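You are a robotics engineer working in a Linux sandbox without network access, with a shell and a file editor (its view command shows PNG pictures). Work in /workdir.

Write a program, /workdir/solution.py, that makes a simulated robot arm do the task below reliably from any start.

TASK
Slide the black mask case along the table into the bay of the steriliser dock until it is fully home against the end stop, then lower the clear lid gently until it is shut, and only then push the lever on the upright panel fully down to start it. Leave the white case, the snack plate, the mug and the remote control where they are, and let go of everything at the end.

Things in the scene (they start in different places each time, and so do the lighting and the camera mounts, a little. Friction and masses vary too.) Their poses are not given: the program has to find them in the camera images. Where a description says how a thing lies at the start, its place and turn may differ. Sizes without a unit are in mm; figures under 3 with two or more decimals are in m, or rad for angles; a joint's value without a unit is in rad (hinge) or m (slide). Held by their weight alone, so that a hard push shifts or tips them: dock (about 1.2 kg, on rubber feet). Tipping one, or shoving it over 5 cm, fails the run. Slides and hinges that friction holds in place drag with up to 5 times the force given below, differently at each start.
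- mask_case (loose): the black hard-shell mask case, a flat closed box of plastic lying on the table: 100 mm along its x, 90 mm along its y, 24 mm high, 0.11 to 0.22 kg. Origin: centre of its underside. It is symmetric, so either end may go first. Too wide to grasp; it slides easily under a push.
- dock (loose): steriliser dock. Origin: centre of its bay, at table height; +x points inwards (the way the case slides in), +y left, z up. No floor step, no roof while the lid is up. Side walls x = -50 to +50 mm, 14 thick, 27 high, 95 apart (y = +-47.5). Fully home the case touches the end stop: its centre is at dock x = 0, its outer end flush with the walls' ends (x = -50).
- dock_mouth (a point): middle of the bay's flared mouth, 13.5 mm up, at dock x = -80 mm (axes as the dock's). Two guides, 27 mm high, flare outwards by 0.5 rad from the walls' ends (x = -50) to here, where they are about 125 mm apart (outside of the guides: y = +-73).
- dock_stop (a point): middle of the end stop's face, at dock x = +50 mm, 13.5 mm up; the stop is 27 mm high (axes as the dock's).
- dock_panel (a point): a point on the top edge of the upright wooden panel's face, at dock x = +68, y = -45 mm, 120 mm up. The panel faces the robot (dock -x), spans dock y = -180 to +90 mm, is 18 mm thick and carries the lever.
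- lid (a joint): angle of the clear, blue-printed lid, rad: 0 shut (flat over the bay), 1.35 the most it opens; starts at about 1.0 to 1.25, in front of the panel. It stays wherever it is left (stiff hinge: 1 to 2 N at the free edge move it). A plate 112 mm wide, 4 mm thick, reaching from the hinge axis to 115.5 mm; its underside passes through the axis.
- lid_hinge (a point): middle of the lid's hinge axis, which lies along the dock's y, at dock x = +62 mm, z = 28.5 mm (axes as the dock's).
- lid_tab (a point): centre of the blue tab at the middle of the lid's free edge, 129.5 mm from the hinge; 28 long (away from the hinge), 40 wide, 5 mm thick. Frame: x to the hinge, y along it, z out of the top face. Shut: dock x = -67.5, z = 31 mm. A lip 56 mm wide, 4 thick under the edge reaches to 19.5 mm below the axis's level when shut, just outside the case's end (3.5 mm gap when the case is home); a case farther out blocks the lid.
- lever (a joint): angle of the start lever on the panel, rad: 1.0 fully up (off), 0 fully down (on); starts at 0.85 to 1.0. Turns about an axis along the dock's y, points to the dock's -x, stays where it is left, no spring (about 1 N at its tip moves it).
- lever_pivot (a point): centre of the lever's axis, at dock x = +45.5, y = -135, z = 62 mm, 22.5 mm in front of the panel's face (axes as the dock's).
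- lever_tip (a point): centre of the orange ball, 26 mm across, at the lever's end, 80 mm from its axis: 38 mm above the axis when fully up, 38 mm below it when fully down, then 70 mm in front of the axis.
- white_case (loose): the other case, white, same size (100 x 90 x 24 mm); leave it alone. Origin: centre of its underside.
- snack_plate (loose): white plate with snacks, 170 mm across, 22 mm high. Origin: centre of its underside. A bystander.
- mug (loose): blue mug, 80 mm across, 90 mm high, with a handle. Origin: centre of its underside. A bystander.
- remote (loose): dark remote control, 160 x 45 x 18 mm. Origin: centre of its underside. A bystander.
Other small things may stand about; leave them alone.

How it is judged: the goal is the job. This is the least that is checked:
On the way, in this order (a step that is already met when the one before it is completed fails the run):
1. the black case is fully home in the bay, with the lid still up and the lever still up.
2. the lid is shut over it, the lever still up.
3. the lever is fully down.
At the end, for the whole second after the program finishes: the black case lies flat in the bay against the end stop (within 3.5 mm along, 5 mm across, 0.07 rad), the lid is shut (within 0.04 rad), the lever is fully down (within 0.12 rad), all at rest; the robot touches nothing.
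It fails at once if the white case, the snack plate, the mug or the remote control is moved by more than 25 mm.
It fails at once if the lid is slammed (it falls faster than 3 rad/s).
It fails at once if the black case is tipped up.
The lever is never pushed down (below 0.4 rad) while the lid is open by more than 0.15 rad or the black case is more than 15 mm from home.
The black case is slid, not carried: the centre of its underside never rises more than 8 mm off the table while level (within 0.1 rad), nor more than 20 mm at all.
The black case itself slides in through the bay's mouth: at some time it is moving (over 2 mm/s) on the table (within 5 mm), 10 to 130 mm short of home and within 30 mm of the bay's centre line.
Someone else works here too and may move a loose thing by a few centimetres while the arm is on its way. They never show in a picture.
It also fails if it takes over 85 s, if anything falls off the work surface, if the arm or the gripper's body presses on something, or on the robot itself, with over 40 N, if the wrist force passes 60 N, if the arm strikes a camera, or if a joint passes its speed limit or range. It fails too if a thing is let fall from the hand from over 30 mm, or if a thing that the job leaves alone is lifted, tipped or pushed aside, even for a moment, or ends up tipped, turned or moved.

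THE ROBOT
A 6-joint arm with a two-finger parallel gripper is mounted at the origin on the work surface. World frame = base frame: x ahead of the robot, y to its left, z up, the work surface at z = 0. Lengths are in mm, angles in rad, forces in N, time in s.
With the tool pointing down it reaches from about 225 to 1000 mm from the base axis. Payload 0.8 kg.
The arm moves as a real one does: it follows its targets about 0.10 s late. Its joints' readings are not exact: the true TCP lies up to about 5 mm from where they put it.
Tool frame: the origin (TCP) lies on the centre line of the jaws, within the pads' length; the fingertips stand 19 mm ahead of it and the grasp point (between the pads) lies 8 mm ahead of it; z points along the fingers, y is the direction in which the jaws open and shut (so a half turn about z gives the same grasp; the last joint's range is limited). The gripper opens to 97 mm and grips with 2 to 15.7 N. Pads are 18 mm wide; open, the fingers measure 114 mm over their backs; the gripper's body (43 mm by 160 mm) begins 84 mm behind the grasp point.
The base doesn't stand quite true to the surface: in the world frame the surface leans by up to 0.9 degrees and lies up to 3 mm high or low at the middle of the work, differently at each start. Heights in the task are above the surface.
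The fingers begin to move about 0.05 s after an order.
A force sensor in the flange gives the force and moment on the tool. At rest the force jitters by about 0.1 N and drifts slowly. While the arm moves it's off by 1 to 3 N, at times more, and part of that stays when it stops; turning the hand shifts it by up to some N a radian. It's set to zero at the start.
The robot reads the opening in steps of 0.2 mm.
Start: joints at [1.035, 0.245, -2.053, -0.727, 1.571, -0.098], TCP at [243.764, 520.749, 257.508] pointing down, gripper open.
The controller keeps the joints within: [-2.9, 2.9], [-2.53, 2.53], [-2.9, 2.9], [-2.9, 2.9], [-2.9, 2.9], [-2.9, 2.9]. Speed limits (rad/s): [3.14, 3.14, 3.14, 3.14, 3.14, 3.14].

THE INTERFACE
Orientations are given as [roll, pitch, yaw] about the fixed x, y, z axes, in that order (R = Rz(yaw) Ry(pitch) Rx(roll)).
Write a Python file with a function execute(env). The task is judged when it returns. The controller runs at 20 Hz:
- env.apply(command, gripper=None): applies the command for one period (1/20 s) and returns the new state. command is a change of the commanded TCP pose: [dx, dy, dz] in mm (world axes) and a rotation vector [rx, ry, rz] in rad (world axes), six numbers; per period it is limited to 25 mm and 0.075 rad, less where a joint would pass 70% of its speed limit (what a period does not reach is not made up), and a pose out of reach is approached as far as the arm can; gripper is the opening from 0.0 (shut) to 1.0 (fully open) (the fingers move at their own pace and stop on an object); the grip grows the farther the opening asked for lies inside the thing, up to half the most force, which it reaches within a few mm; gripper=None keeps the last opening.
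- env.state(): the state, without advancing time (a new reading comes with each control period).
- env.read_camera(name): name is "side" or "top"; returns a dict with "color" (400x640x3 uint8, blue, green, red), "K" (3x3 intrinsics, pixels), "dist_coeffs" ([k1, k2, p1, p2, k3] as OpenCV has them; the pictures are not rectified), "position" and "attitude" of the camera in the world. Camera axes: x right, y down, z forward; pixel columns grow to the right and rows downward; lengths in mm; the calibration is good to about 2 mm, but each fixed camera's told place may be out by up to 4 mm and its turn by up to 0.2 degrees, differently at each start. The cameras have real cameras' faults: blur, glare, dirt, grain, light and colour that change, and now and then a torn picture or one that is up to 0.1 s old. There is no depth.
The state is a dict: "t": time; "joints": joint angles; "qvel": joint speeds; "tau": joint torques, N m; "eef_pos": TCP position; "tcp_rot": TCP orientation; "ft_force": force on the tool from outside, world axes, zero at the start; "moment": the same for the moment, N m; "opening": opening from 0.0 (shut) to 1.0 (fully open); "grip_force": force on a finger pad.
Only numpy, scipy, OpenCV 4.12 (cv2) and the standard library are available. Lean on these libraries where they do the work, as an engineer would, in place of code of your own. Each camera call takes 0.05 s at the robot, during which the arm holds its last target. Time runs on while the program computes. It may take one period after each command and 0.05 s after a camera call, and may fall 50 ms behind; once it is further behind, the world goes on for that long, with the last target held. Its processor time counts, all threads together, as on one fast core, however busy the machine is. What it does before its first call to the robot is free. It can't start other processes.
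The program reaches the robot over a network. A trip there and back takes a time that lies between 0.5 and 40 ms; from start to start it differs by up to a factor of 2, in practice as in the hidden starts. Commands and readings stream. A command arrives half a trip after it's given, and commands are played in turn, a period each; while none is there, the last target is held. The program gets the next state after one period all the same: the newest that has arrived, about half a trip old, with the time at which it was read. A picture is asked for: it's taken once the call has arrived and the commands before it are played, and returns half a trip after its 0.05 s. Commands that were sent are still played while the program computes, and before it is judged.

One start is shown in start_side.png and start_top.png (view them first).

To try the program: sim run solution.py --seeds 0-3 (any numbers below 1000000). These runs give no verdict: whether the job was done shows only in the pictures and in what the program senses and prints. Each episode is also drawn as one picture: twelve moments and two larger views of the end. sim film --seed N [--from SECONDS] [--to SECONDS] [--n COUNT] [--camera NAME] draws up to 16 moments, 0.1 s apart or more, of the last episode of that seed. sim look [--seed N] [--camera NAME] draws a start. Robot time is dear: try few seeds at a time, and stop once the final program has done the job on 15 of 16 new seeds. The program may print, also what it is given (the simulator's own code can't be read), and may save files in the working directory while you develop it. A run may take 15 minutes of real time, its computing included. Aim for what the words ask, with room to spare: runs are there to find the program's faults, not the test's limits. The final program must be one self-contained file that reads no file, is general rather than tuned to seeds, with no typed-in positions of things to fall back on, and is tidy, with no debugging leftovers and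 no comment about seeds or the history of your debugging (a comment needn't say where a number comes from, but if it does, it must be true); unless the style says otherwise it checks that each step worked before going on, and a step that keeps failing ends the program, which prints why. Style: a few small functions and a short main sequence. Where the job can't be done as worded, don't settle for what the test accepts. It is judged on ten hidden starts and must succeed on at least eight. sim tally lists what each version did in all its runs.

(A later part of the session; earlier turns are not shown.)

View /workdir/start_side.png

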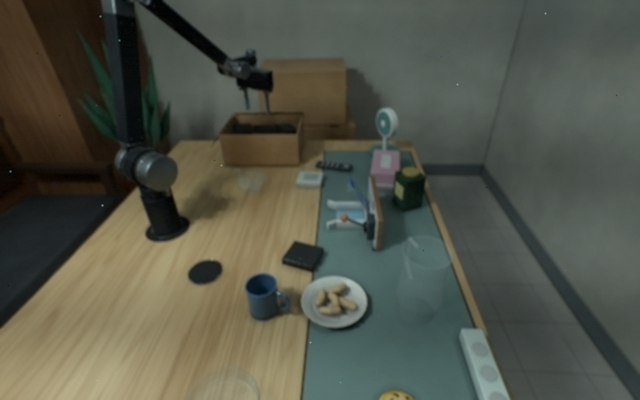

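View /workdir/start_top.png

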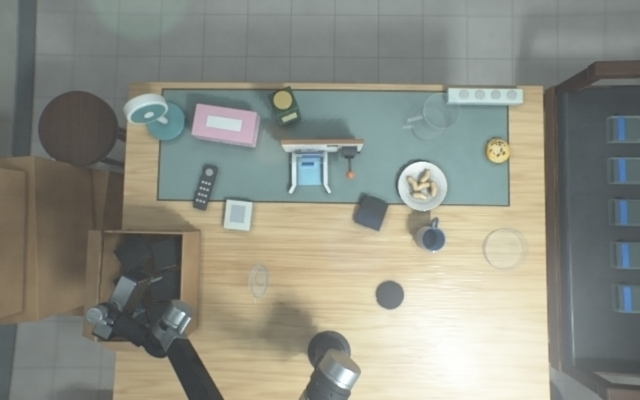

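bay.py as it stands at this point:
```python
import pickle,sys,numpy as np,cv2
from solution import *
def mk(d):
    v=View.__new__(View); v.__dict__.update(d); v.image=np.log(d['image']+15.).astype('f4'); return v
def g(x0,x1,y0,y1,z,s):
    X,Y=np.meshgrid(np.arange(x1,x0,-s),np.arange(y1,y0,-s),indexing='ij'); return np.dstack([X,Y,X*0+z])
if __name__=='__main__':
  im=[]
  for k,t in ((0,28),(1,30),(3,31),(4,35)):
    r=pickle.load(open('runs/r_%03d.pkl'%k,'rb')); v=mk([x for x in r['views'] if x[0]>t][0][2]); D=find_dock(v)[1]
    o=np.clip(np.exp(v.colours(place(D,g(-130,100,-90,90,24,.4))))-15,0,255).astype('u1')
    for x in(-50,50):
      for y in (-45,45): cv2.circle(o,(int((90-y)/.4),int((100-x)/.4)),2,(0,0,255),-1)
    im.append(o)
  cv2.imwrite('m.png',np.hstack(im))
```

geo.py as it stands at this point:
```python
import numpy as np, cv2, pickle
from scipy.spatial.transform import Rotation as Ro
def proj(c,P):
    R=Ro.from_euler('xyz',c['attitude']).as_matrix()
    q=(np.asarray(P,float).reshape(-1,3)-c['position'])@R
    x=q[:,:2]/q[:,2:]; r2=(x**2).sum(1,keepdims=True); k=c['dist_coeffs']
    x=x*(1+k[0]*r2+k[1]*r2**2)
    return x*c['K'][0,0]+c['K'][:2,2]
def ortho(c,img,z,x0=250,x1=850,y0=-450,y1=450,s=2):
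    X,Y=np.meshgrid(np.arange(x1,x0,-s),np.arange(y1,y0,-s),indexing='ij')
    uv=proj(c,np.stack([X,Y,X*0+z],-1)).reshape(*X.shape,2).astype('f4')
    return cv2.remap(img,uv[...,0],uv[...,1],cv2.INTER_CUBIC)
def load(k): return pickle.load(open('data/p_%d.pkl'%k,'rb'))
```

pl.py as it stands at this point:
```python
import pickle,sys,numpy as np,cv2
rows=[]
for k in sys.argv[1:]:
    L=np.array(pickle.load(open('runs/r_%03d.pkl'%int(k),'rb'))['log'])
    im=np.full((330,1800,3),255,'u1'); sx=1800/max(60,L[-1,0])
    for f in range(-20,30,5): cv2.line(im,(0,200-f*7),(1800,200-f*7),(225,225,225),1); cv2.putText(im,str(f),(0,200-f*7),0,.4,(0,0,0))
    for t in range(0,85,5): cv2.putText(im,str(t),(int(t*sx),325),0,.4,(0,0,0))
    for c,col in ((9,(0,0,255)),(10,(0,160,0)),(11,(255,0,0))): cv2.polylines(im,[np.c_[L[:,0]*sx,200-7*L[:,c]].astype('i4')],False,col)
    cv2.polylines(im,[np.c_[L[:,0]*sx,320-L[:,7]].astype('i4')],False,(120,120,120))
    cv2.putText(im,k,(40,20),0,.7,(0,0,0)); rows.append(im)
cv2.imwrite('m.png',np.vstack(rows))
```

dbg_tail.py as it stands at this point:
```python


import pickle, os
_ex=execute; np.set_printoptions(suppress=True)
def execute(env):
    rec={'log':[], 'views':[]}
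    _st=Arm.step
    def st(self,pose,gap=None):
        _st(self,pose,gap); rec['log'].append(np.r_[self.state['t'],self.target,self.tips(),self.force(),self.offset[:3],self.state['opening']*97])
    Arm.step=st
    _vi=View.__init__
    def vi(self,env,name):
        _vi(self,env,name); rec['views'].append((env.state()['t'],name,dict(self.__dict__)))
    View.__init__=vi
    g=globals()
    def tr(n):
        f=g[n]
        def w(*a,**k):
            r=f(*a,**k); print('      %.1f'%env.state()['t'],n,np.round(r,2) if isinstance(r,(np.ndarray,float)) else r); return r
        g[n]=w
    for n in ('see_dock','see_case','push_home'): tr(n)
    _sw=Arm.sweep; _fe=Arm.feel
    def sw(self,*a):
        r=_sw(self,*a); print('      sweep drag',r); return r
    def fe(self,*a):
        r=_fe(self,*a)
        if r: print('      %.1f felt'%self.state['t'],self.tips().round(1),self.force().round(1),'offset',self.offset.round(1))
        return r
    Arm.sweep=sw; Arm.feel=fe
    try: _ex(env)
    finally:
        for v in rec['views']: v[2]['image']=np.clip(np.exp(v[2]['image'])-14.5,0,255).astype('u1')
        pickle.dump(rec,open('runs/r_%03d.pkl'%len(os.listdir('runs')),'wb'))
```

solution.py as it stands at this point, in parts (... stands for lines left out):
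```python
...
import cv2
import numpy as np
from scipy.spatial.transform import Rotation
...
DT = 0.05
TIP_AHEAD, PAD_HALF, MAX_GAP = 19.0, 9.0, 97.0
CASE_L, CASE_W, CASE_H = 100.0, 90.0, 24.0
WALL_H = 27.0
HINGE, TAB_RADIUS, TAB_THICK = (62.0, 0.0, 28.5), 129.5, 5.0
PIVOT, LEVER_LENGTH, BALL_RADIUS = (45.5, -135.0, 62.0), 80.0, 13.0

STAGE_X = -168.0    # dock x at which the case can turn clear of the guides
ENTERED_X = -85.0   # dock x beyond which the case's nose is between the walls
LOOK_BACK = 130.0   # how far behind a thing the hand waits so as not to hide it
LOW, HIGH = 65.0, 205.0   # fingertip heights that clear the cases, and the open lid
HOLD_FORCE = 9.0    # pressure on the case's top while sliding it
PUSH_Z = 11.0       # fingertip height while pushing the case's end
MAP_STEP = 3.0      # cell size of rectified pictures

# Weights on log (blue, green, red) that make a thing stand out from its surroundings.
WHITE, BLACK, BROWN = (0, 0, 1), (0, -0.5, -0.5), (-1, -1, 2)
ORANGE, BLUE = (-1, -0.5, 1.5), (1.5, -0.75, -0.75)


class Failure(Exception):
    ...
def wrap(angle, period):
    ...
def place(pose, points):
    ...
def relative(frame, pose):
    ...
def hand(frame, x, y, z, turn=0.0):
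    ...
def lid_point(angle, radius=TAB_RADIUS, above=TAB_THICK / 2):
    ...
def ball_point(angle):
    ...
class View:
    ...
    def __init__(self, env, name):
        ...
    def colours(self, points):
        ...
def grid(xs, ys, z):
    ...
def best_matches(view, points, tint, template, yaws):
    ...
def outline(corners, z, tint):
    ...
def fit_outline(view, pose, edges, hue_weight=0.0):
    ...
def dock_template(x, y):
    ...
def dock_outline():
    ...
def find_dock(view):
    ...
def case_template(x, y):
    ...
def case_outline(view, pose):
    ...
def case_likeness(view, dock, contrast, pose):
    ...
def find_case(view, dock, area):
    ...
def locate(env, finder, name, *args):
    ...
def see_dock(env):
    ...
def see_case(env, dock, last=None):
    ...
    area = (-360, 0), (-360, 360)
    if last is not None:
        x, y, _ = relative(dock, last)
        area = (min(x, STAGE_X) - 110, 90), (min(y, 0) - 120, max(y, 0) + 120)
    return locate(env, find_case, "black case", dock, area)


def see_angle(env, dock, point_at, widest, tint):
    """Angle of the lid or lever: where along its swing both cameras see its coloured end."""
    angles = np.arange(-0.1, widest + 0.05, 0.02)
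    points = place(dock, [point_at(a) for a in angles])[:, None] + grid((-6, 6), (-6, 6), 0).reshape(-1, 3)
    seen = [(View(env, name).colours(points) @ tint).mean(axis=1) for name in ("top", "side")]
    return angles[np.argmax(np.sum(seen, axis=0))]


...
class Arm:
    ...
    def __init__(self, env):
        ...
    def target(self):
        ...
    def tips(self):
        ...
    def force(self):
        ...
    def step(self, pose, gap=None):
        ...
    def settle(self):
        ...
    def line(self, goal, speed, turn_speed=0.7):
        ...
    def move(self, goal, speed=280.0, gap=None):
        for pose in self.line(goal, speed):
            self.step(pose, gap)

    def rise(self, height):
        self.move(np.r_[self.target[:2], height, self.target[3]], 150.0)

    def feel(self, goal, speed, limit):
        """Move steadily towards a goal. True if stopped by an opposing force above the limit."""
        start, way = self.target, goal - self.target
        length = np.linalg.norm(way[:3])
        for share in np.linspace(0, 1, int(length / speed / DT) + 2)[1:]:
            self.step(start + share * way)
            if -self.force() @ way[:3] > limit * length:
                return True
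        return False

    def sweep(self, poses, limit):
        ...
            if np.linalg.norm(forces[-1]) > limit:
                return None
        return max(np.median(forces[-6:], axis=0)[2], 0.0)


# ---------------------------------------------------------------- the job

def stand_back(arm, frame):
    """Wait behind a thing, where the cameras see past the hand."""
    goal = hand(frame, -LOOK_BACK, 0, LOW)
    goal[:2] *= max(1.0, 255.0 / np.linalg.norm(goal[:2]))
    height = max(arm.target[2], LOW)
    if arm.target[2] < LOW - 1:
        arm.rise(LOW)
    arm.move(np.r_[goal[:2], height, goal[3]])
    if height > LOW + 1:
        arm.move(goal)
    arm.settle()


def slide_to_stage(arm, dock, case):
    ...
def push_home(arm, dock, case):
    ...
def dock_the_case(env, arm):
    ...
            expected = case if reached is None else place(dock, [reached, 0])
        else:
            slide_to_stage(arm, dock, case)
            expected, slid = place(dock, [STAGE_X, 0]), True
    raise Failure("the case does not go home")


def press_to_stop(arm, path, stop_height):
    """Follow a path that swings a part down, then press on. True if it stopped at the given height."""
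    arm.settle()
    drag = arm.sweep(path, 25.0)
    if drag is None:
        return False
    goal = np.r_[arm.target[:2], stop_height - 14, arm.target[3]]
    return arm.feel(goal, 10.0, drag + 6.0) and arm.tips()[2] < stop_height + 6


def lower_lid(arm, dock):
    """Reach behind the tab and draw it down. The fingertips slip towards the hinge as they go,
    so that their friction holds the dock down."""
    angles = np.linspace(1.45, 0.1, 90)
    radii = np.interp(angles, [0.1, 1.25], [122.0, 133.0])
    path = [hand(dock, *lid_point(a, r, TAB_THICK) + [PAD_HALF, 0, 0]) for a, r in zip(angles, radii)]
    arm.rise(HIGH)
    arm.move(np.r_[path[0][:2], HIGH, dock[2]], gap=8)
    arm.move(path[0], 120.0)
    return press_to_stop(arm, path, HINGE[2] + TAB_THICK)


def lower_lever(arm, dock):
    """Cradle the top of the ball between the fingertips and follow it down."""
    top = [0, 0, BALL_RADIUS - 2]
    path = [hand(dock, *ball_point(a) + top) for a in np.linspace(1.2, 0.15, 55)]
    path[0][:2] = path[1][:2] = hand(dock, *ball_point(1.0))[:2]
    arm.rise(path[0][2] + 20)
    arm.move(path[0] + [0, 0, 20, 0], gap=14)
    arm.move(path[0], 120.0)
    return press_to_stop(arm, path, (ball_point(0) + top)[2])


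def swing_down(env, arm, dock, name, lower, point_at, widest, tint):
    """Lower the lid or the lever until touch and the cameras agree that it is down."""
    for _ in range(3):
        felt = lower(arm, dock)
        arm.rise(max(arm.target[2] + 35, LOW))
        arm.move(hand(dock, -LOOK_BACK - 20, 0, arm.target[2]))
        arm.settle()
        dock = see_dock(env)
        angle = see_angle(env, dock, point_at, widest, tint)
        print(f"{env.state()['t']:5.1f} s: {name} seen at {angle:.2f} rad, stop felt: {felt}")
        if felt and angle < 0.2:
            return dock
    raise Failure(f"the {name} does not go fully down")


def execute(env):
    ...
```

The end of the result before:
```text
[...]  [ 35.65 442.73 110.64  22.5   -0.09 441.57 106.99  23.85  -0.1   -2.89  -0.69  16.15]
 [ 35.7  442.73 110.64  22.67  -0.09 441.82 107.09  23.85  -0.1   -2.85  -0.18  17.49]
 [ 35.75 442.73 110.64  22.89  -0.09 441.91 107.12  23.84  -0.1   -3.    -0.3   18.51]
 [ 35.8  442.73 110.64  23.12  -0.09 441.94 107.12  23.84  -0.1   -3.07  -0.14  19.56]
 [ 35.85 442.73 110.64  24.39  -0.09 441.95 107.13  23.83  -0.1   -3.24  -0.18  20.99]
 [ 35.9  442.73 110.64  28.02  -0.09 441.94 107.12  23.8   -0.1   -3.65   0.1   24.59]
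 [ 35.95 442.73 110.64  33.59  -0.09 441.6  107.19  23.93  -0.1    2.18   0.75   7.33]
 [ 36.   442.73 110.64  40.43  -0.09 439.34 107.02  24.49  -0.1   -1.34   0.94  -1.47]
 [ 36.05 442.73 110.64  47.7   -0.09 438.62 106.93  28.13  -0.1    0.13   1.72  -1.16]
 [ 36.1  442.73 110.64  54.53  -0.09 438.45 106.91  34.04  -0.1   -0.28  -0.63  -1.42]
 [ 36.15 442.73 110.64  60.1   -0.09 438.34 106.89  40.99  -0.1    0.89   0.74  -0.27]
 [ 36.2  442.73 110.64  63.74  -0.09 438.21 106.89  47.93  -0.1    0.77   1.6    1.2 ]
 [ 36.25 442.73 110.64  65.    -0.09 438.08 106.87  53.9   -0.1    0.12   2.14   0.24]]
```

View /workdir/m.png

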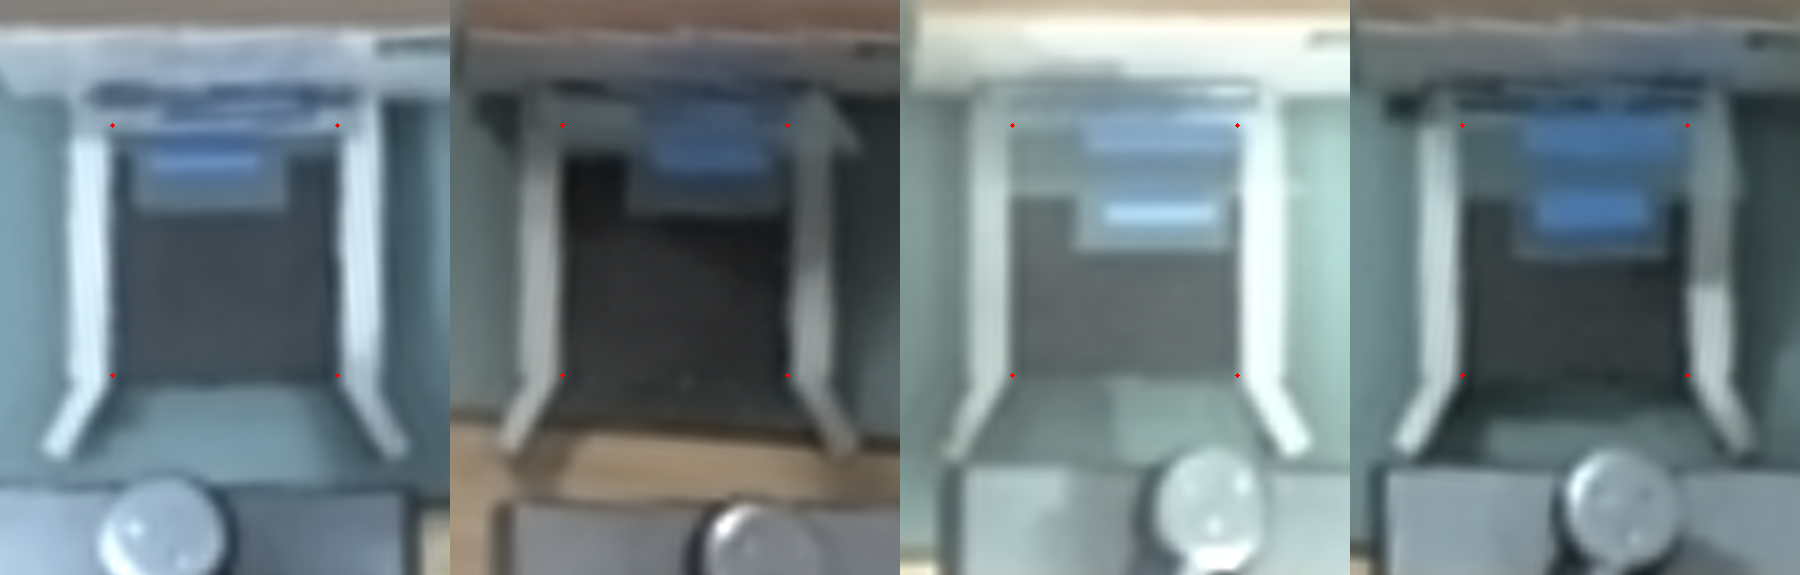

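```bash
cd /workdir; python3 - <<'E'
s=open('solution.py').read()
a=s.index('def stand_back'); b=s.index('def press_to_stop')
s=s[:a]+'''def stand_back(arm, frame, distance):
    """Wait behind a thing, where the cameras see past the hand."""
    goal = hand(frame, -distance, 0, LOW)
    goal[:2] *= max(1.0, NEAREST / np.linalg.norm(goal[:2]))
    if arm.target[2] < LOW - 1:
        arm.rise(LOW)
    if arm.target[2] > HIGH:
        arm.move(np.r_[goal[:2], arm.target[2], goal[3]])
    arm.move(goal)
    arm.settle()


def hold_down(arm, pose):
    """Go to a pose while regulating the pressure on the case, waiting if it has dropped.
    False if contact is lost or the case runs into something."""
    for _ in range(20):
        lift = np.clip(0.035 * (arm.force()[2] - HOLD_FORCE), -0.4, 0.5)
        arm.step(np.r_[pose[:2], arm.target[2] + lift, pose[3]])
        if arm.force()[2] > HOLD_FORCE / 2:
            return np.linalg.norm(arm.force()[:2]) < 14
    return False


def slide_to_stage(arm, dock, case):
    """Press two fingertips on the case's top and slide it onto the bay's centre line.
    True if they stayed on it to the end, which also gives the table's height."""
    arm.move(hand(case, 0, 0, LOW), gap=62)
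    arm.move(hand(case, 0, 0, CASE_H + 16))
    arm.settle()
    if not arm.feel(hand(case, 0, 0, CASE_H - 13), 10.0, 3.5):
        return False
    stage = hand(dock, STAGE_X, 0, CASE_H)
    aim = stage + (arm.tips() - arm.target)
    x, y, turn = relative(dock, case)
    clear_of_guides = [hand(dock, STAGE_X, y, CASE_H, turn)] if x > STAGE_X + 3 else []
    for stop in clear_of_guides + [stage]:
        if not all(hold_down(arm, pose) for pose in arm.line(stop, 60.0, 0.4)):
            return False
    for _ in range(30):  # joint friction leaves the loaded hand a few mm short
        short = aim - arm.tips()
        if abs(place([0, 0, -dock[2]], short)[1]) < 0.7:
            break
        if not hold_down(arm, arm.target + 0.15 * short):
            return False
    arm.offset[2] += arm.tips()[2] - CASE_H
    return True


def push_home(arm, dock, case):
    """Push the case's end along the bay. Returns how far past the expected place the end stop
    was felt, or None unless it was felt twice, at the same plausible place."""
    x, y, _ = relative(dock, case)
    home = -CASE_L / 2 - PAD_HALF
    start = home + x - 22
    arm.move(hand(dock, start, y, LOW), gap=24)
    arm.move(hand(dock, start, y, CASE_H + 12))
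    arm.settle()
    if arm.feel(hand(dock, start, y, PUSH_Z), 30.0, 6.0):
        return None
    arm.settle()
    arm.feel(hand(dock, home - 14, 0, PUSH_Z), 32.0, 6.0)
    stops = []
    for back, up in ((4, 0), (15, 4)):
        felt = arm.feel(hand(dock, home + 16, 0, PUSH_Z), 8.0, 5.0)
        reached = relative(dock, arm.tips()[[0, 1, 3]])[0] - home
        stops.append(reached if felt else np.inf)
        arm.move(hand(dock, home + reached - back, 0, PUSH_Z + up), 60.0)
    return stops[1] if np.abs(stops).max() < 14 and np.ptp(stops) < 1.5 else None


def dock_the_case(env, arm):
    """Line the case up and push it home, looking again after every move."""
    dock = see_dock(env)
    case = see_case(env, dock)
    stand_back(arm, np.r_[case[:2], dock[2]], CASE_BACK)
    slides = 0
    for _ in range(7):
        dock = see_dock(env)
        case = see_case(env, dock, case)
        x, y, turn = relative(dock, case)
        print(f"{env.state()['t']:5.1f} s: case {-x:.1f} mm from home, {y:.1f} mm aside, turned {turn:.2f} rad")
        lined_up = abs(y) < 2 + 2 * slides and abs(turn) < 0.04 + 0.03 * slides
        if not (slides and (lined_up or x > ENTERED_X)):
            slides += slide_to_stage(arm, dock, case)
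            stand_back(arm, dock, CASE_BACK - STAGE_X)
            continue
        reached = push_home(arm, dock, case)
        stand_back(arm, dock, CASE_BACK - STAGE_X if reached is None else DOCK_BACK)
        if reached is not None:
            arm.offset[:2] += place([0, 0, dock[2]], [reached, 0])
            dock = see_dock(env)
            if bay_is_filled(env, dock):
                print(f"{env.state()['t']:5.1f} s: case home")
                return dock
    raise Failure("the case does not go home")


'''+s[b:]
s=s.replace('''def see_angle(''','''def bay_is_filled(env, dock):
    """Whether something dark covers the bay's light blue floor, just inside the walls' ends."""
    view = View(env, "top")
    floor = view.colours(place(dock, grid((-42, -24), (-27, 27), CASE_H)))
    walls = view.colours(place(dock, grid((-42, -24), (-60, 60), WALL_H)))
    return np.median(floor[..., 0]) < walls[..., 0].max(axis=1).mean() - 0.35


def see_angle(''')
s=s.replace('''LOOK_BACK = 130.0   # how far behind a thing the hand waits so as not to hide it
''','''CASE_BACK, DOCK_BACK = 125.0, 180.0   # how far behind each the hand waits so as not to hide it
NEAREST = 255.0     # least distance kept from the base axis
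''')
s=s.replace('''        arm.move(hand(dock, -LOOK_BACK - 20, 0, arm.target[2]))
''','''        arm.move(hand(dock, -DOCK_BACK, 0, arm.target[2]))
''')
s=s.replace("    if arm.target[2] > HIGH:","    if arm.target[2] > 2 * LOW:")
open('solution.py','w').write(s)
E
python3 - <<'E'
import sys; sys.path.insert(0,'/workdir')
import os; os.chdir('/workdir')
from bay import *
import geo
def val(view,dock):
    floor = view.colours(place(dock, grid((-42, -24), (-27, 27), CASE_H)))
    walls = view.colours(place(dock, grid((-42, -24), (-60, 60), WALL_H)))
    return round(float(np.median(floor[..., 0]) - walls[..., 0].max(axis=1).mean()),2)
class Env:
    def __init__(s,d): s.d=d; s.i=0
    def read_camera(s,n): s.i+=1; return s.d[n][s.i%3]
o=[]
for k in range(24):
    v=View(Env(geo.load(k)),'top'); o.append(val(v,find_dock(v)[1]))
print(o)
for k,t in ((0,28),(1,30),(3,31),(4,35)):
    r=pickle.load(open('runs/r_%03d.pkl'%k,'rb')); v=mk([x for x in r['views'] if x[0]>t][0][2]); print(val(v,find_dock(v)[1]))
E
cat solution.py dbg_tail.py > dbg.py; for s in 22 12 3; do sim run dbg.py --seeds $s; done; python3 pl.py 5 6 7
```

View /workdir/m.png

```text
[-0.04, -0.11, -0.1, -0.07, -0.01, -0.05, -0.02, -0.16, -0.02, -0.04, -0.07, -0.03, -0.02, -0.03, -0.06, -0.08, -0.11, -0.05, -0.05, -0.01, -0.04, -0.08, -0.05, -0.09]
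-0.96
-1.04
-0.81
-1.08
seed 22: ran (55.07 s, 1.59 s of it while the program computed)
  peaks (forces smoothed over 0.04 s; joint_speed as a share of its limit): {'wrist_N': 17.49, 'joint_speed': 0.47}
  printed:
          0.5 see_dock [586.95 -81.78   0.06]
          0.8 see_case [448.16 110.82   0.13]
          5.0 see_dock [586.95 -81.78   0.06]
          5.3 see_case [447.84 110.98   0.13]
      5.3 s: case 126.5 mm from home, 201.3 mm aside, turned 0.07 rad
          8.4 felt [448.7 111.4  25.7   0.1] [-1.8  0.2  5.5] offset [0. 0. 0. 0.]
          17.3 see_dock [586.95 -81.78   0.06]
          17.6 see_case [419.04 -91.72   0.08]
     17.6 s: case 168.2 mm from home, 0.8 mm aside, turned 0.02 rad
          27.6 felt [529.9 -85.1  11.7   0.1] [-5.3 -1.4  5.3] offset [0.  0.  2.9 0. ]
          29.0 felt [530.3 -85.2  11.5   0.1] [-5.5 -0.6  4.3] offset [0.  0.  2.9 0. ]
          29.5 push_home 2.25
          31.5 see_dock [587.35 -81.72   0.06]
     31.7 s: case home
          sweep drag 0.8852302865024885
          41.5 felt [537.8 -84.4  33.    0.1] [-4.5  0.6  8.8] offset [2.3 0.1 2.9 0. ]
          43.5 see_dock [587.14 -81.69   0.06]
     43.9 s: lid seen at 0.02 rad, stop felt: True
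          sweep drag 1.593644954522619
          51.0 felt [ 567.7 -218.4   33.4    0.1] [-0.7 -2.2  8.4] offset [2.3 0.1 2.9 0. ]
          53.3 see_dock [587.14 -81.69   0.06]
     53.8 s: lever seen at 0.04 rad, stop felt: True
    done
seed 22 drawn, picture: /workdir/pics/film_31_22.png
1 run
seed 12: ran (56.06 s, 1.8 s of it while the program computed)
  peaks (forces smoothed over 0.04 s; joint_speed as a share of its limit): {'wrist_N': 21.51, 'joint_speed': 0.59}
  printed:
          0.4 see_dock [609.99  94.91  -0.1 ]
          0.7 see_case [ 402.77 -123.32    0.15]
          6.2 see_dock [609.88  94.88  -0.09]
          6.5 see_case [ 402.63 -123.21    0.15]
      6.5 s: case 186.5 mm from home, -236.1 mm aside, turned 0.24 rad
          9.4 felt [ 403.5 -123.    28.2    0.2] [-1.4  1.   5. ] offset [0. 0. 0. 0.]
          18.6 see_dock [609.99  94.91  -0.09]
          18.9 see_case [440.7  108.45  -0.08]
     18.9 s: case 169.8 mm from home, -2.4 mm aside, turned 0.01 rad
          29.1 felt [554.2 100.7  11.6  -0.1] [-4.9  1.   4.6] offset [0.  0.  2.7 0. ]
          30.5 felt [555.2 100.7  11.4  -0.1] [-5.5 -0.2  3.5] offset [0.  0.  2.7 0. ]
          31.0 push_home 3.91
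          33.0 see_dock [612.79  95.15  -0.1 ]
     33.2 s: case home
          sweep drag 3.311505525868027
          42.9 felt [563.6 100.7  35.   -0.1] [-6.7 -0.8 10.1] offset [ 3.9 -0.4  2.7  0. ]
          44.8 see_dock [612.71  95.4   -0.1 ]
     45.2 s: lid seen at 0.02 rad, stop felt: True
          sweep drag 3.4140727029782694
          51.9 felt [571.2 -36.2  37.2  -0.1] [-1.3 -1.2 10.1] offset [ 3.9 -0.4  2.7  0. ]
          54.3 see_dock [612.59  95.31  -0.1 ]
     54.7 s: lever seen at 0.06 rad, stop felt: True
    done
seed 12 drawn, picture: /workdir/pics/film_32_12.png
1 run
seed 3: ran (53.35 s, 1.69 s of it while the program computed)
  peaks (forces smoothed over 0.04 s; joint_speed as a share of its limit): {'wrist_N': 19.53, 'joint_speed': 0.42}; upsets: ['mask_case was moved 25 mm at 2.6 s']
  printed:
          0.4 see_dock [643.97 -19.7    0.09]
          0.8 see_case [484.83  83.68  -0.44]
          5.2 see_dock [644.19 -19.75   0.09]
          5.5 see_case [471.76 105.04  -0.45]
      5.5 s: case 160.3 mm from home, 140.0 mm aside, turned -0.54 rad
          9.2 felt [472.2 105.5  24.5  -0.4] [-1.3 -0.3  3.8] offset [0. 0. 0. 0.]
          15.9 see_dock [644.27 -19.67   0.09]
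          16.3 see_case [472.72 -32.87   0.03]
     16.3 s: case 172.0 mm from home, 2.2 mm aside, turned -0.06 rad
          26.3 felt [586.3 -24.7  11.7   0.1] [-6.  -0.5  5.6] offset [ 0.   0.  -0.6  0. ]
          27.7 felt [586.6 -24.6  11.5   0.1] [-5.9 -1.1  1.6] offset [ 0.   0.  -0.6  0. ]
          28.2 push_home 1.15
          30.1 see_dock [645.17 -19.61   0.08]
     30.3 s: case home
          sweep drag 4.564931899178512
          39.9 felt [595.8 -23.3  35.6   0.1] [-10.2   0.1  12.8] offset [ 1.1  0.1 -0.6  0. ]
          41.9 see_dock [644.77 -19.63   0.09]
     42.3 s: lid seen at -0.02 rad, stop felt: True
          sweep drag 2.5751044108755288
          49.2 felt [ 628.5 -156.7   35.     0.1] [-2.4 -1.5  9.6] offset [ 1.1  0.1 -0.6  0. ]
          51.6 see_dock [644.87 -19.63   0.09]
     52.0 s: lever seen at -0.04 rad, stop felt: True
    done
seed 3 drawn, picture: /workdir/pics/film_33_3.png
1 run
```

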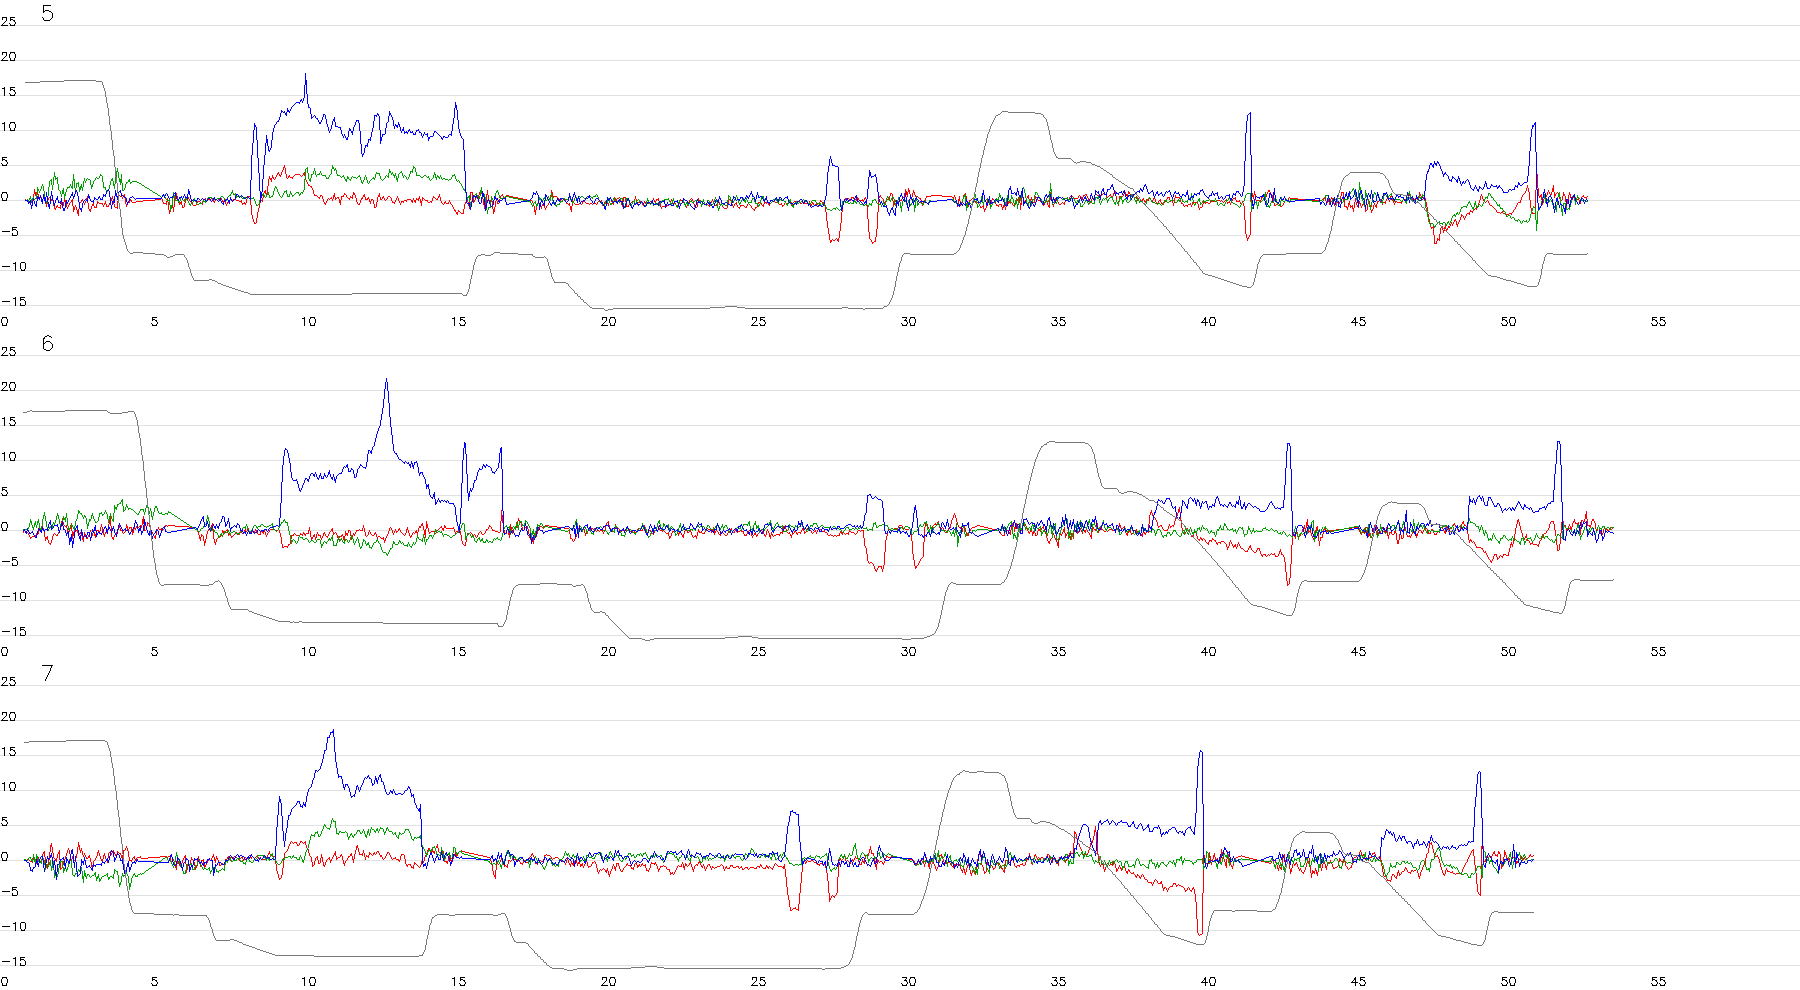

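```bash
cd /workdir; python3 - <<'E'
s=open('solution.py').read()
def rep(a,b):
    global s
    assert a in s,a
    s=s.replace(a,b)
rep('''        for share in np.linspace(0, 1, int(length / speed / DT) + 2)[1:]:
            self.step(start + share * way)
            if -self.force() @ way[:3] > limit * length:
                return True
''','''        axis = axis if axis is not None else way[:3] / length
        opposing = [0.0]
        for share in np.linspace(0, 1, int(length / speed / DT) + 2)[1:]:
            self.step(start + share * way)
            opposing.append(-self.force() @ axis)
            if min(opposing[-2:]) > limit:
                return True
''')
rep('def feel(self, goal, speed, limit):','def feel(self, goal, speed, limit, axis=None):')
rep('''"""Move steadily towards a goal. True if stopped by an opposing force above the limit."""''','''"""Move steadily towards a goal. True if stopped by a force above the limit, twice running,
        against the axis (by default the direction of travel)."""''')
rep('''    arm.feel(hand(dock, home - 14, 0, PUSH_Z), 32.0, 6.0)
    stops = []
    for back, up in ((4, 0), (15, 4)):
        felt = arm.feel(hand(dock, home + 16, 0, PUSH_Z), 8.0, 5.0)
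        reached = relative(dock, arm.tips()[[0, 1, 3]])[0] - home
        stops.append(reached if felt else np.inf)
        arm.move(hand(dock, home + reached - back, 0, PUSH_Z + up), 60.0)
    return stops[1] if np.abs(stops).max() < 14 and np.ptp(stops) < 1.5 else None
''','''    felt = arm.feel(hand(dock, home - 13, 0, PUSH_Z), 35.0, PUSH_LIMIT)
    stops = [np.inf]
    for _ in range(4):
        felt = felt or arm.feel(hand(dock, home + 15, 0, PUSH_Z), 8.0, PUSH_LIMIT)
        stops.append(relative(dock, arm.tips()[[0, 1, 3]])[0] - home)
        confirmed = felt and abs(stops[-1] - stops[-2]) < 1.5
        if confirmed or not felt or stops[-1] < -30:
            break
        arm.move(hand(dock, home + stops[-1] - 4, 0, PUSH_Z), 60.0)
        felt = False
    arm.move(hand(dock, home + stops[-1] - 15, 0, PUSH_Z + 4), 60.0)
    return stops[-1] if confirmed and abs(stops[-1]) < 14 else None
''')
rep("MAP_STEP = 3.0 ","PUSH_LIMIT = 3.0    # more than it takes to slide the case, less than shifts the dock\nMAP_STEP = 3.0 ")
rep('''def press_to_stop(arm, path, stop_height):
    """Follow a path that swings a part down, then press on. True if it stopped at the given height."""''','''def press_to_stop(arm, path, stop):
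    """Follow a path that swings a part down, then press on through the pose where it should stop.
    True if it did stop there."""''')
rep('''    goal = np.r_[arm.target[:2], stop_height - 14, arm.target[3]]
    return arm.feel(goal, 10.0, drag + 6.0) and arm.tips()[2] < stop_height + 6
''','''    beyond = 2 * stop - arm.target
    return arm.feel(beyond, 8.0, drag + 4.0, axis=[0, 0, -1]) and arm.tips()[2] < stop[2] + 7
''')
rep('''    """Reach behind the tab and draw it down. The fingertips slip towards the hinge as they go,
    so that their friction holds the dock down."""
    angles = np.linspace(1.45, 0.1, 90)
    radii = np.interp(angles, [0.1, 1.25], [122.0, 133.0])
    path = [hand(dock, *lid_point(a, r, TAB_THICK) + [PAD_HALF, 0, 0]) for a, r in zip(angles, radii)]
''','''    """Reach behind the tab and draw it down. The fingertips first slip towards the hinge, so that
    their friction holds the dock down, then away from it, so as not to push the dock off the case."""
    def on_tab(angle):
        radius = np.interp(angle, [0, 0.1, 0.75, 1.25], [127.0, 124.0, 122.0, 133.0])
        return hand(dock, *lid_point(angle, radius, TAB_THICK) + [PAD_HALF, 0, 0])

    path = [on_tab(angle) for angle in np.linspace(1.45, 0.1, 90)]
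''')
rep("press_to_stop(arm, path, HINGE[2] + TAB_THICK)","press_to_stop(arm, path, on_tab(0))")
a=s.index('def lower_lever'); b=s.index('def swing_down')
s=s[:a]+'''def lower_lever(arm, dock):
    """Cradle the top of the ball between the fingertips and follow it down, letting it roll under them."""
    def on_ball(angle):
        return hand(dock, *ball_point(angle) + [10 * angle - 4.5, 0, BALL_RADIUS - 2])

    path = [on_ball(angle) for angle in np.linspace(1.0, 0.15, 45)]
    path = [path[0] + [0, 0, gap, 0] for gap in np.linspace(14, 1, 10)] + path
    arm.move(np.r_[arm.target[:2], path[0][2] + 10, dock[2]], 150.0, gap=14)
    arm.move(path[0] + [0, 0, 10, 0])
    arm.move(path[0], 120.0)
    return press_to_stop(arm, path, on_ball(0))


'''+s[b:]
open('solution.py','w').write(s)
E
sed -i 's/def fe(self,\*a):/def fe(self,*a,**k):/; s/_fe(self,\*a)/_fe(self,*a,**k)/' dbg_tail.py
cat solution.py dbg_tail.py > dbg.py; for s in 11 12 6 19; do sim run dbg.py --seeds $s; done; python3 pl.py 8 9 10 11
```

View /workdir/m.png

```text
seed 11: ran (55.54 s, 1.76 s of it while the program computed)
  peaks (forces smoothed over 0.04 s; joint_speed as a share of its limit): {'wrist_N': 21.87, 'joint_speed': 0.41}
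  printed:
          0.5 see_dock [632.3  -98.18  -0.01]
          0.9 see_case [469.78 133.95   0.14]
          5.3 see_dock [632.6  -98.18  -0.01]
          5.7 see_case [469.2  134.     0.14]
      5.7 s: case 165.3 mm from home, 230.9 mm aside, turned 0.14 rad
          9.0 felt [469.8 134.5  23.4   0.1] [-2.  -1.5  7.6] offset [0. 0. 0. 0.]
          17.5 see_dock [632.3  -97.98  -0.01]
          17.9 see_case [464.   -97.22  -0.01]
     17.9 s: case 168.3 mm from home, -0.4 mm aside, turned -0.01 rad
          27.9 felt [579.6 -97.2  11.6  -0. ] [-4.5 -0.2  3.9] offset [0.  0.  0.6 0. ]
          29.2 felt [579.9 -97.1  11.5  -0. ] [-6.2  1.3  3.9] offset [0.  0.  0.6 0. ]
          29.7 push_home 6.59
          31.7 see_dock [634.79 -98.81  -0.02]
     31.9 s: case home
          sweep drag 2.697219563170784
          42.0 felt [579.4 -97.4  34.5  -0. ] [0.6 0.7 9. ] offset [ 6.6 -0.   0.6  0. ]
          43.9 see_dock [634.79 -98.81  -0.02]
     44.4 s: lid seen at 0.00 rad, stop felt: True
          sweep drag 2.950997719584202
          51.4 felt [ 603.2 -233.5   36.1   -0. ] [-6.8 -0.3  8.5] offset [ 6.6 -0.   0.6  0. ]
          53.8 see_dock [634.59 -98.81  -0.02]
     54.2 s: lever seen at -0.02 rad, stop felt: True
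    done
seed 11 drawn, picture: /workdir/pics/film_34_11.png
1 run
seed 12: ran (55.23 s, 1.43 s of it while the program computed)
  peaks (forces smoothed over 0.04 s; joint_speed as a share of its limit): {'wrist_N': 22.03, 'joint_speed': 0.59}
  printed:
          0.4 see_dock [609.99  94.91  -0.1 ]
          0.7 see_case [ 402.77 -123.32    0.15]
          6.0 see_dock [609.99  94.91  -0.09]
          6.3 see_case [ 402.63 -123.21    0.16]
      6.3 s: case 186.0 mm from home, -236.6 mm aside, turned 0.25 rad
          9.3 felt [ 403.8 -123.1   28.1    0.2] [-1.9  1.4  9.4] offset [0. 0. 0. 0.]
          18.4 see_dock [609.99  94.91  -0.09]
          18.7 see_case [440.37 108.48  -0.08]
     18.7 s: case 170.1 mm from home, -2.4 mm aside, turned 0.02 rad
          28.2 felt [552.7 100.7  11.6  -0.1] [-5.1 -0.4  4.9] offset [0.  0.  2.7 0. ]
          29.6 felt [553.6 100.7  11.5  -0.1] [-6.  -0.2  3. ] offset [0.  0.  2.7 0. ]
          30.1 push_home 2.33
          32.0 see_dock [611.08  95.27  -0.1 ]
     32.2 s: case home
          sweep drag 1.8826652273455298
          42.3 felt [556.1 101.2  35.1  -0.1] [-1.2 -0.5 10.1] offset [ 2.3 -0.2  2.7  0. ]
          44.1 see_dock [611.09  95.2   -0.1 ]
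     44.5 s: lid seen at 0.02 rad, stop felt: True
          sweep drag 4.236903367478673
          51.2 felt [566.3 -36.   37.2  -0.1] [ 2.  -1.6 10.6] offset [ 2.3 -0.2  2.7  0. ]
          53.5 see_dock [611.09  95.2   -0.1 ]
     53.9 s: lever seen at 0.06 rad, stop felt: True
    done
seed 12 drawn, picture: /workdir/pics/film_35_12.png
1 run
seed 6: ran (49.53 s, 1.7 s of it while the program computed)
  peaks (forces smoothed over 0.04 s; joint_speed as a share of its limit): {'wrist_N': 16.54, 'joint_speed': 0.42}
  printed:
          0.5 see_dock [651.33 110.3   -0.14]
          0.9 see_case [468.89 108.72  -0.1 ]
          5.5 see_dock [650.66 110.45  -0.13]
          5.9 see_case [468.91 109.02  -0.09]
      5.9 s: case 179.9 mm from home, -25.8 mm aside, turned 0.04 rad
          8.6 felt [470.2 109.7  30.2  -0.1] [-2.5 -0.2  9.7] offset [0. 0. 0. 0.]
          11.8 see_dock [650.66 110.45  -0.13]
          12.2 see_case [482.86 132.84  -0.15]
     12.2 s: case 169.3 mm from home, -0.3 mm aside, turned -0.02 rad
          21.3 felt [591.5 118.9  11.7  -0.1] [-4.6 -0.5  4.4] offset [0.  0.  6.2 0. ]
          22.6 felt [591.7 118.8  11.5  -0.1] [-6.6 -0.8  2.8] offset [0.  0.  6.2 0. ]
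          23.1 push_home -0.58
          25.0 see_dock [650.97 110.61  -0.14]
     25.2 s: case home
          sweep drag 1.4949377542111817
          35.6 felt [595.5 118.8  32.9  -0.1] [-1.4 -0.7  8. ] offset [-0.6  0.1  6.2  0. ]
          37.5 see_dock [651.14 110.53  -0.14]
     37.9 s: lid seen at 0.04 rad, stop felt: True
          sweep drag 1.67760187993534
          45.5 felt [605.3 -19.   31.4  -0.1] [-5.5 -0.3  8.3] offset [-0.6  0.1  6.2  0. ]
          47.8 see_dock [651.36 110.5   -0.14]
     48.2 s: lever seen at 0.06 rad, stop felt: True
    done
seed 6 drawn, picture: /workdir/pics/film_36_6.png
1 run
seed 19: ran (55.58 s, 1.95 s of it while the program computed)
  peaks (forces smoothed over 0.04 s; joint_speed as a share of its limit): {'wrist_N': 21.17, 'joint_speed': 0.5}
  printed:
          0.8 see_dock [587.49  88.31   0.02]
          1.1 see_case [ 435.41 -107.47   -0.55]
          6.5 see_dock [587.49  88.31   0.02]
          6.8 see_case [ 435.36 -107.35   -0.54]
      6.8 s: case 156.0 mm from home, -192.6 mm aside, turned -0.56 rad
          10.6 felt [ 436.3 -107.1   25.2   -0.5] [-3.1  1.  10.7] offset [0. 0. 0. 0.]
          18.5 see_dock [587.49  88.31   0.02]
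          18.8 see_case [422.24  82.59   0.02]
     18.8 s: case 165.3 mm from home, -2.4 mm aside, turned -0.00 rad
          28.0 felt [528.1  87.5  11.6   0. ] [-5.6 -0.5  5.7] offset [0.  0.  2.4 0. ]
          29.3 felt [528.5  87.5  11.4   0. ] [-6.4 -0.3  5.8] offset [0.  0.  2.4 0. ]
          29.8 push_home -0.03
          31.8 see_dock [587.89  88.59   0.02]
     32.0 s: case home
          sweep drag 1.394909715337769
          42.1 felt [532.6  87.9  34.7   0. ] [-1.5 -0.   9.3] offset [-0.  -0.   2.4  0. ]
          44.0 see_dock [587.9   88.29   0.02]
     44.4 s: lid seen at 0.00 rad, stop felt: True
          sweep drag 2.361406051858017
          51.5 felt [561.4 -47.6  35.2   0. ] [-6.7 -1.6 10.4] offset [-0.  -0.   2.4  0. ]
          53.8 see_dock [587.89  88.59   0.02]
     54.3 s: lever seen at -0.02 rad, stop felt: True
    done
seed 19 drawn, picture: /workdir/pics/film_37_19.png
1 run
```

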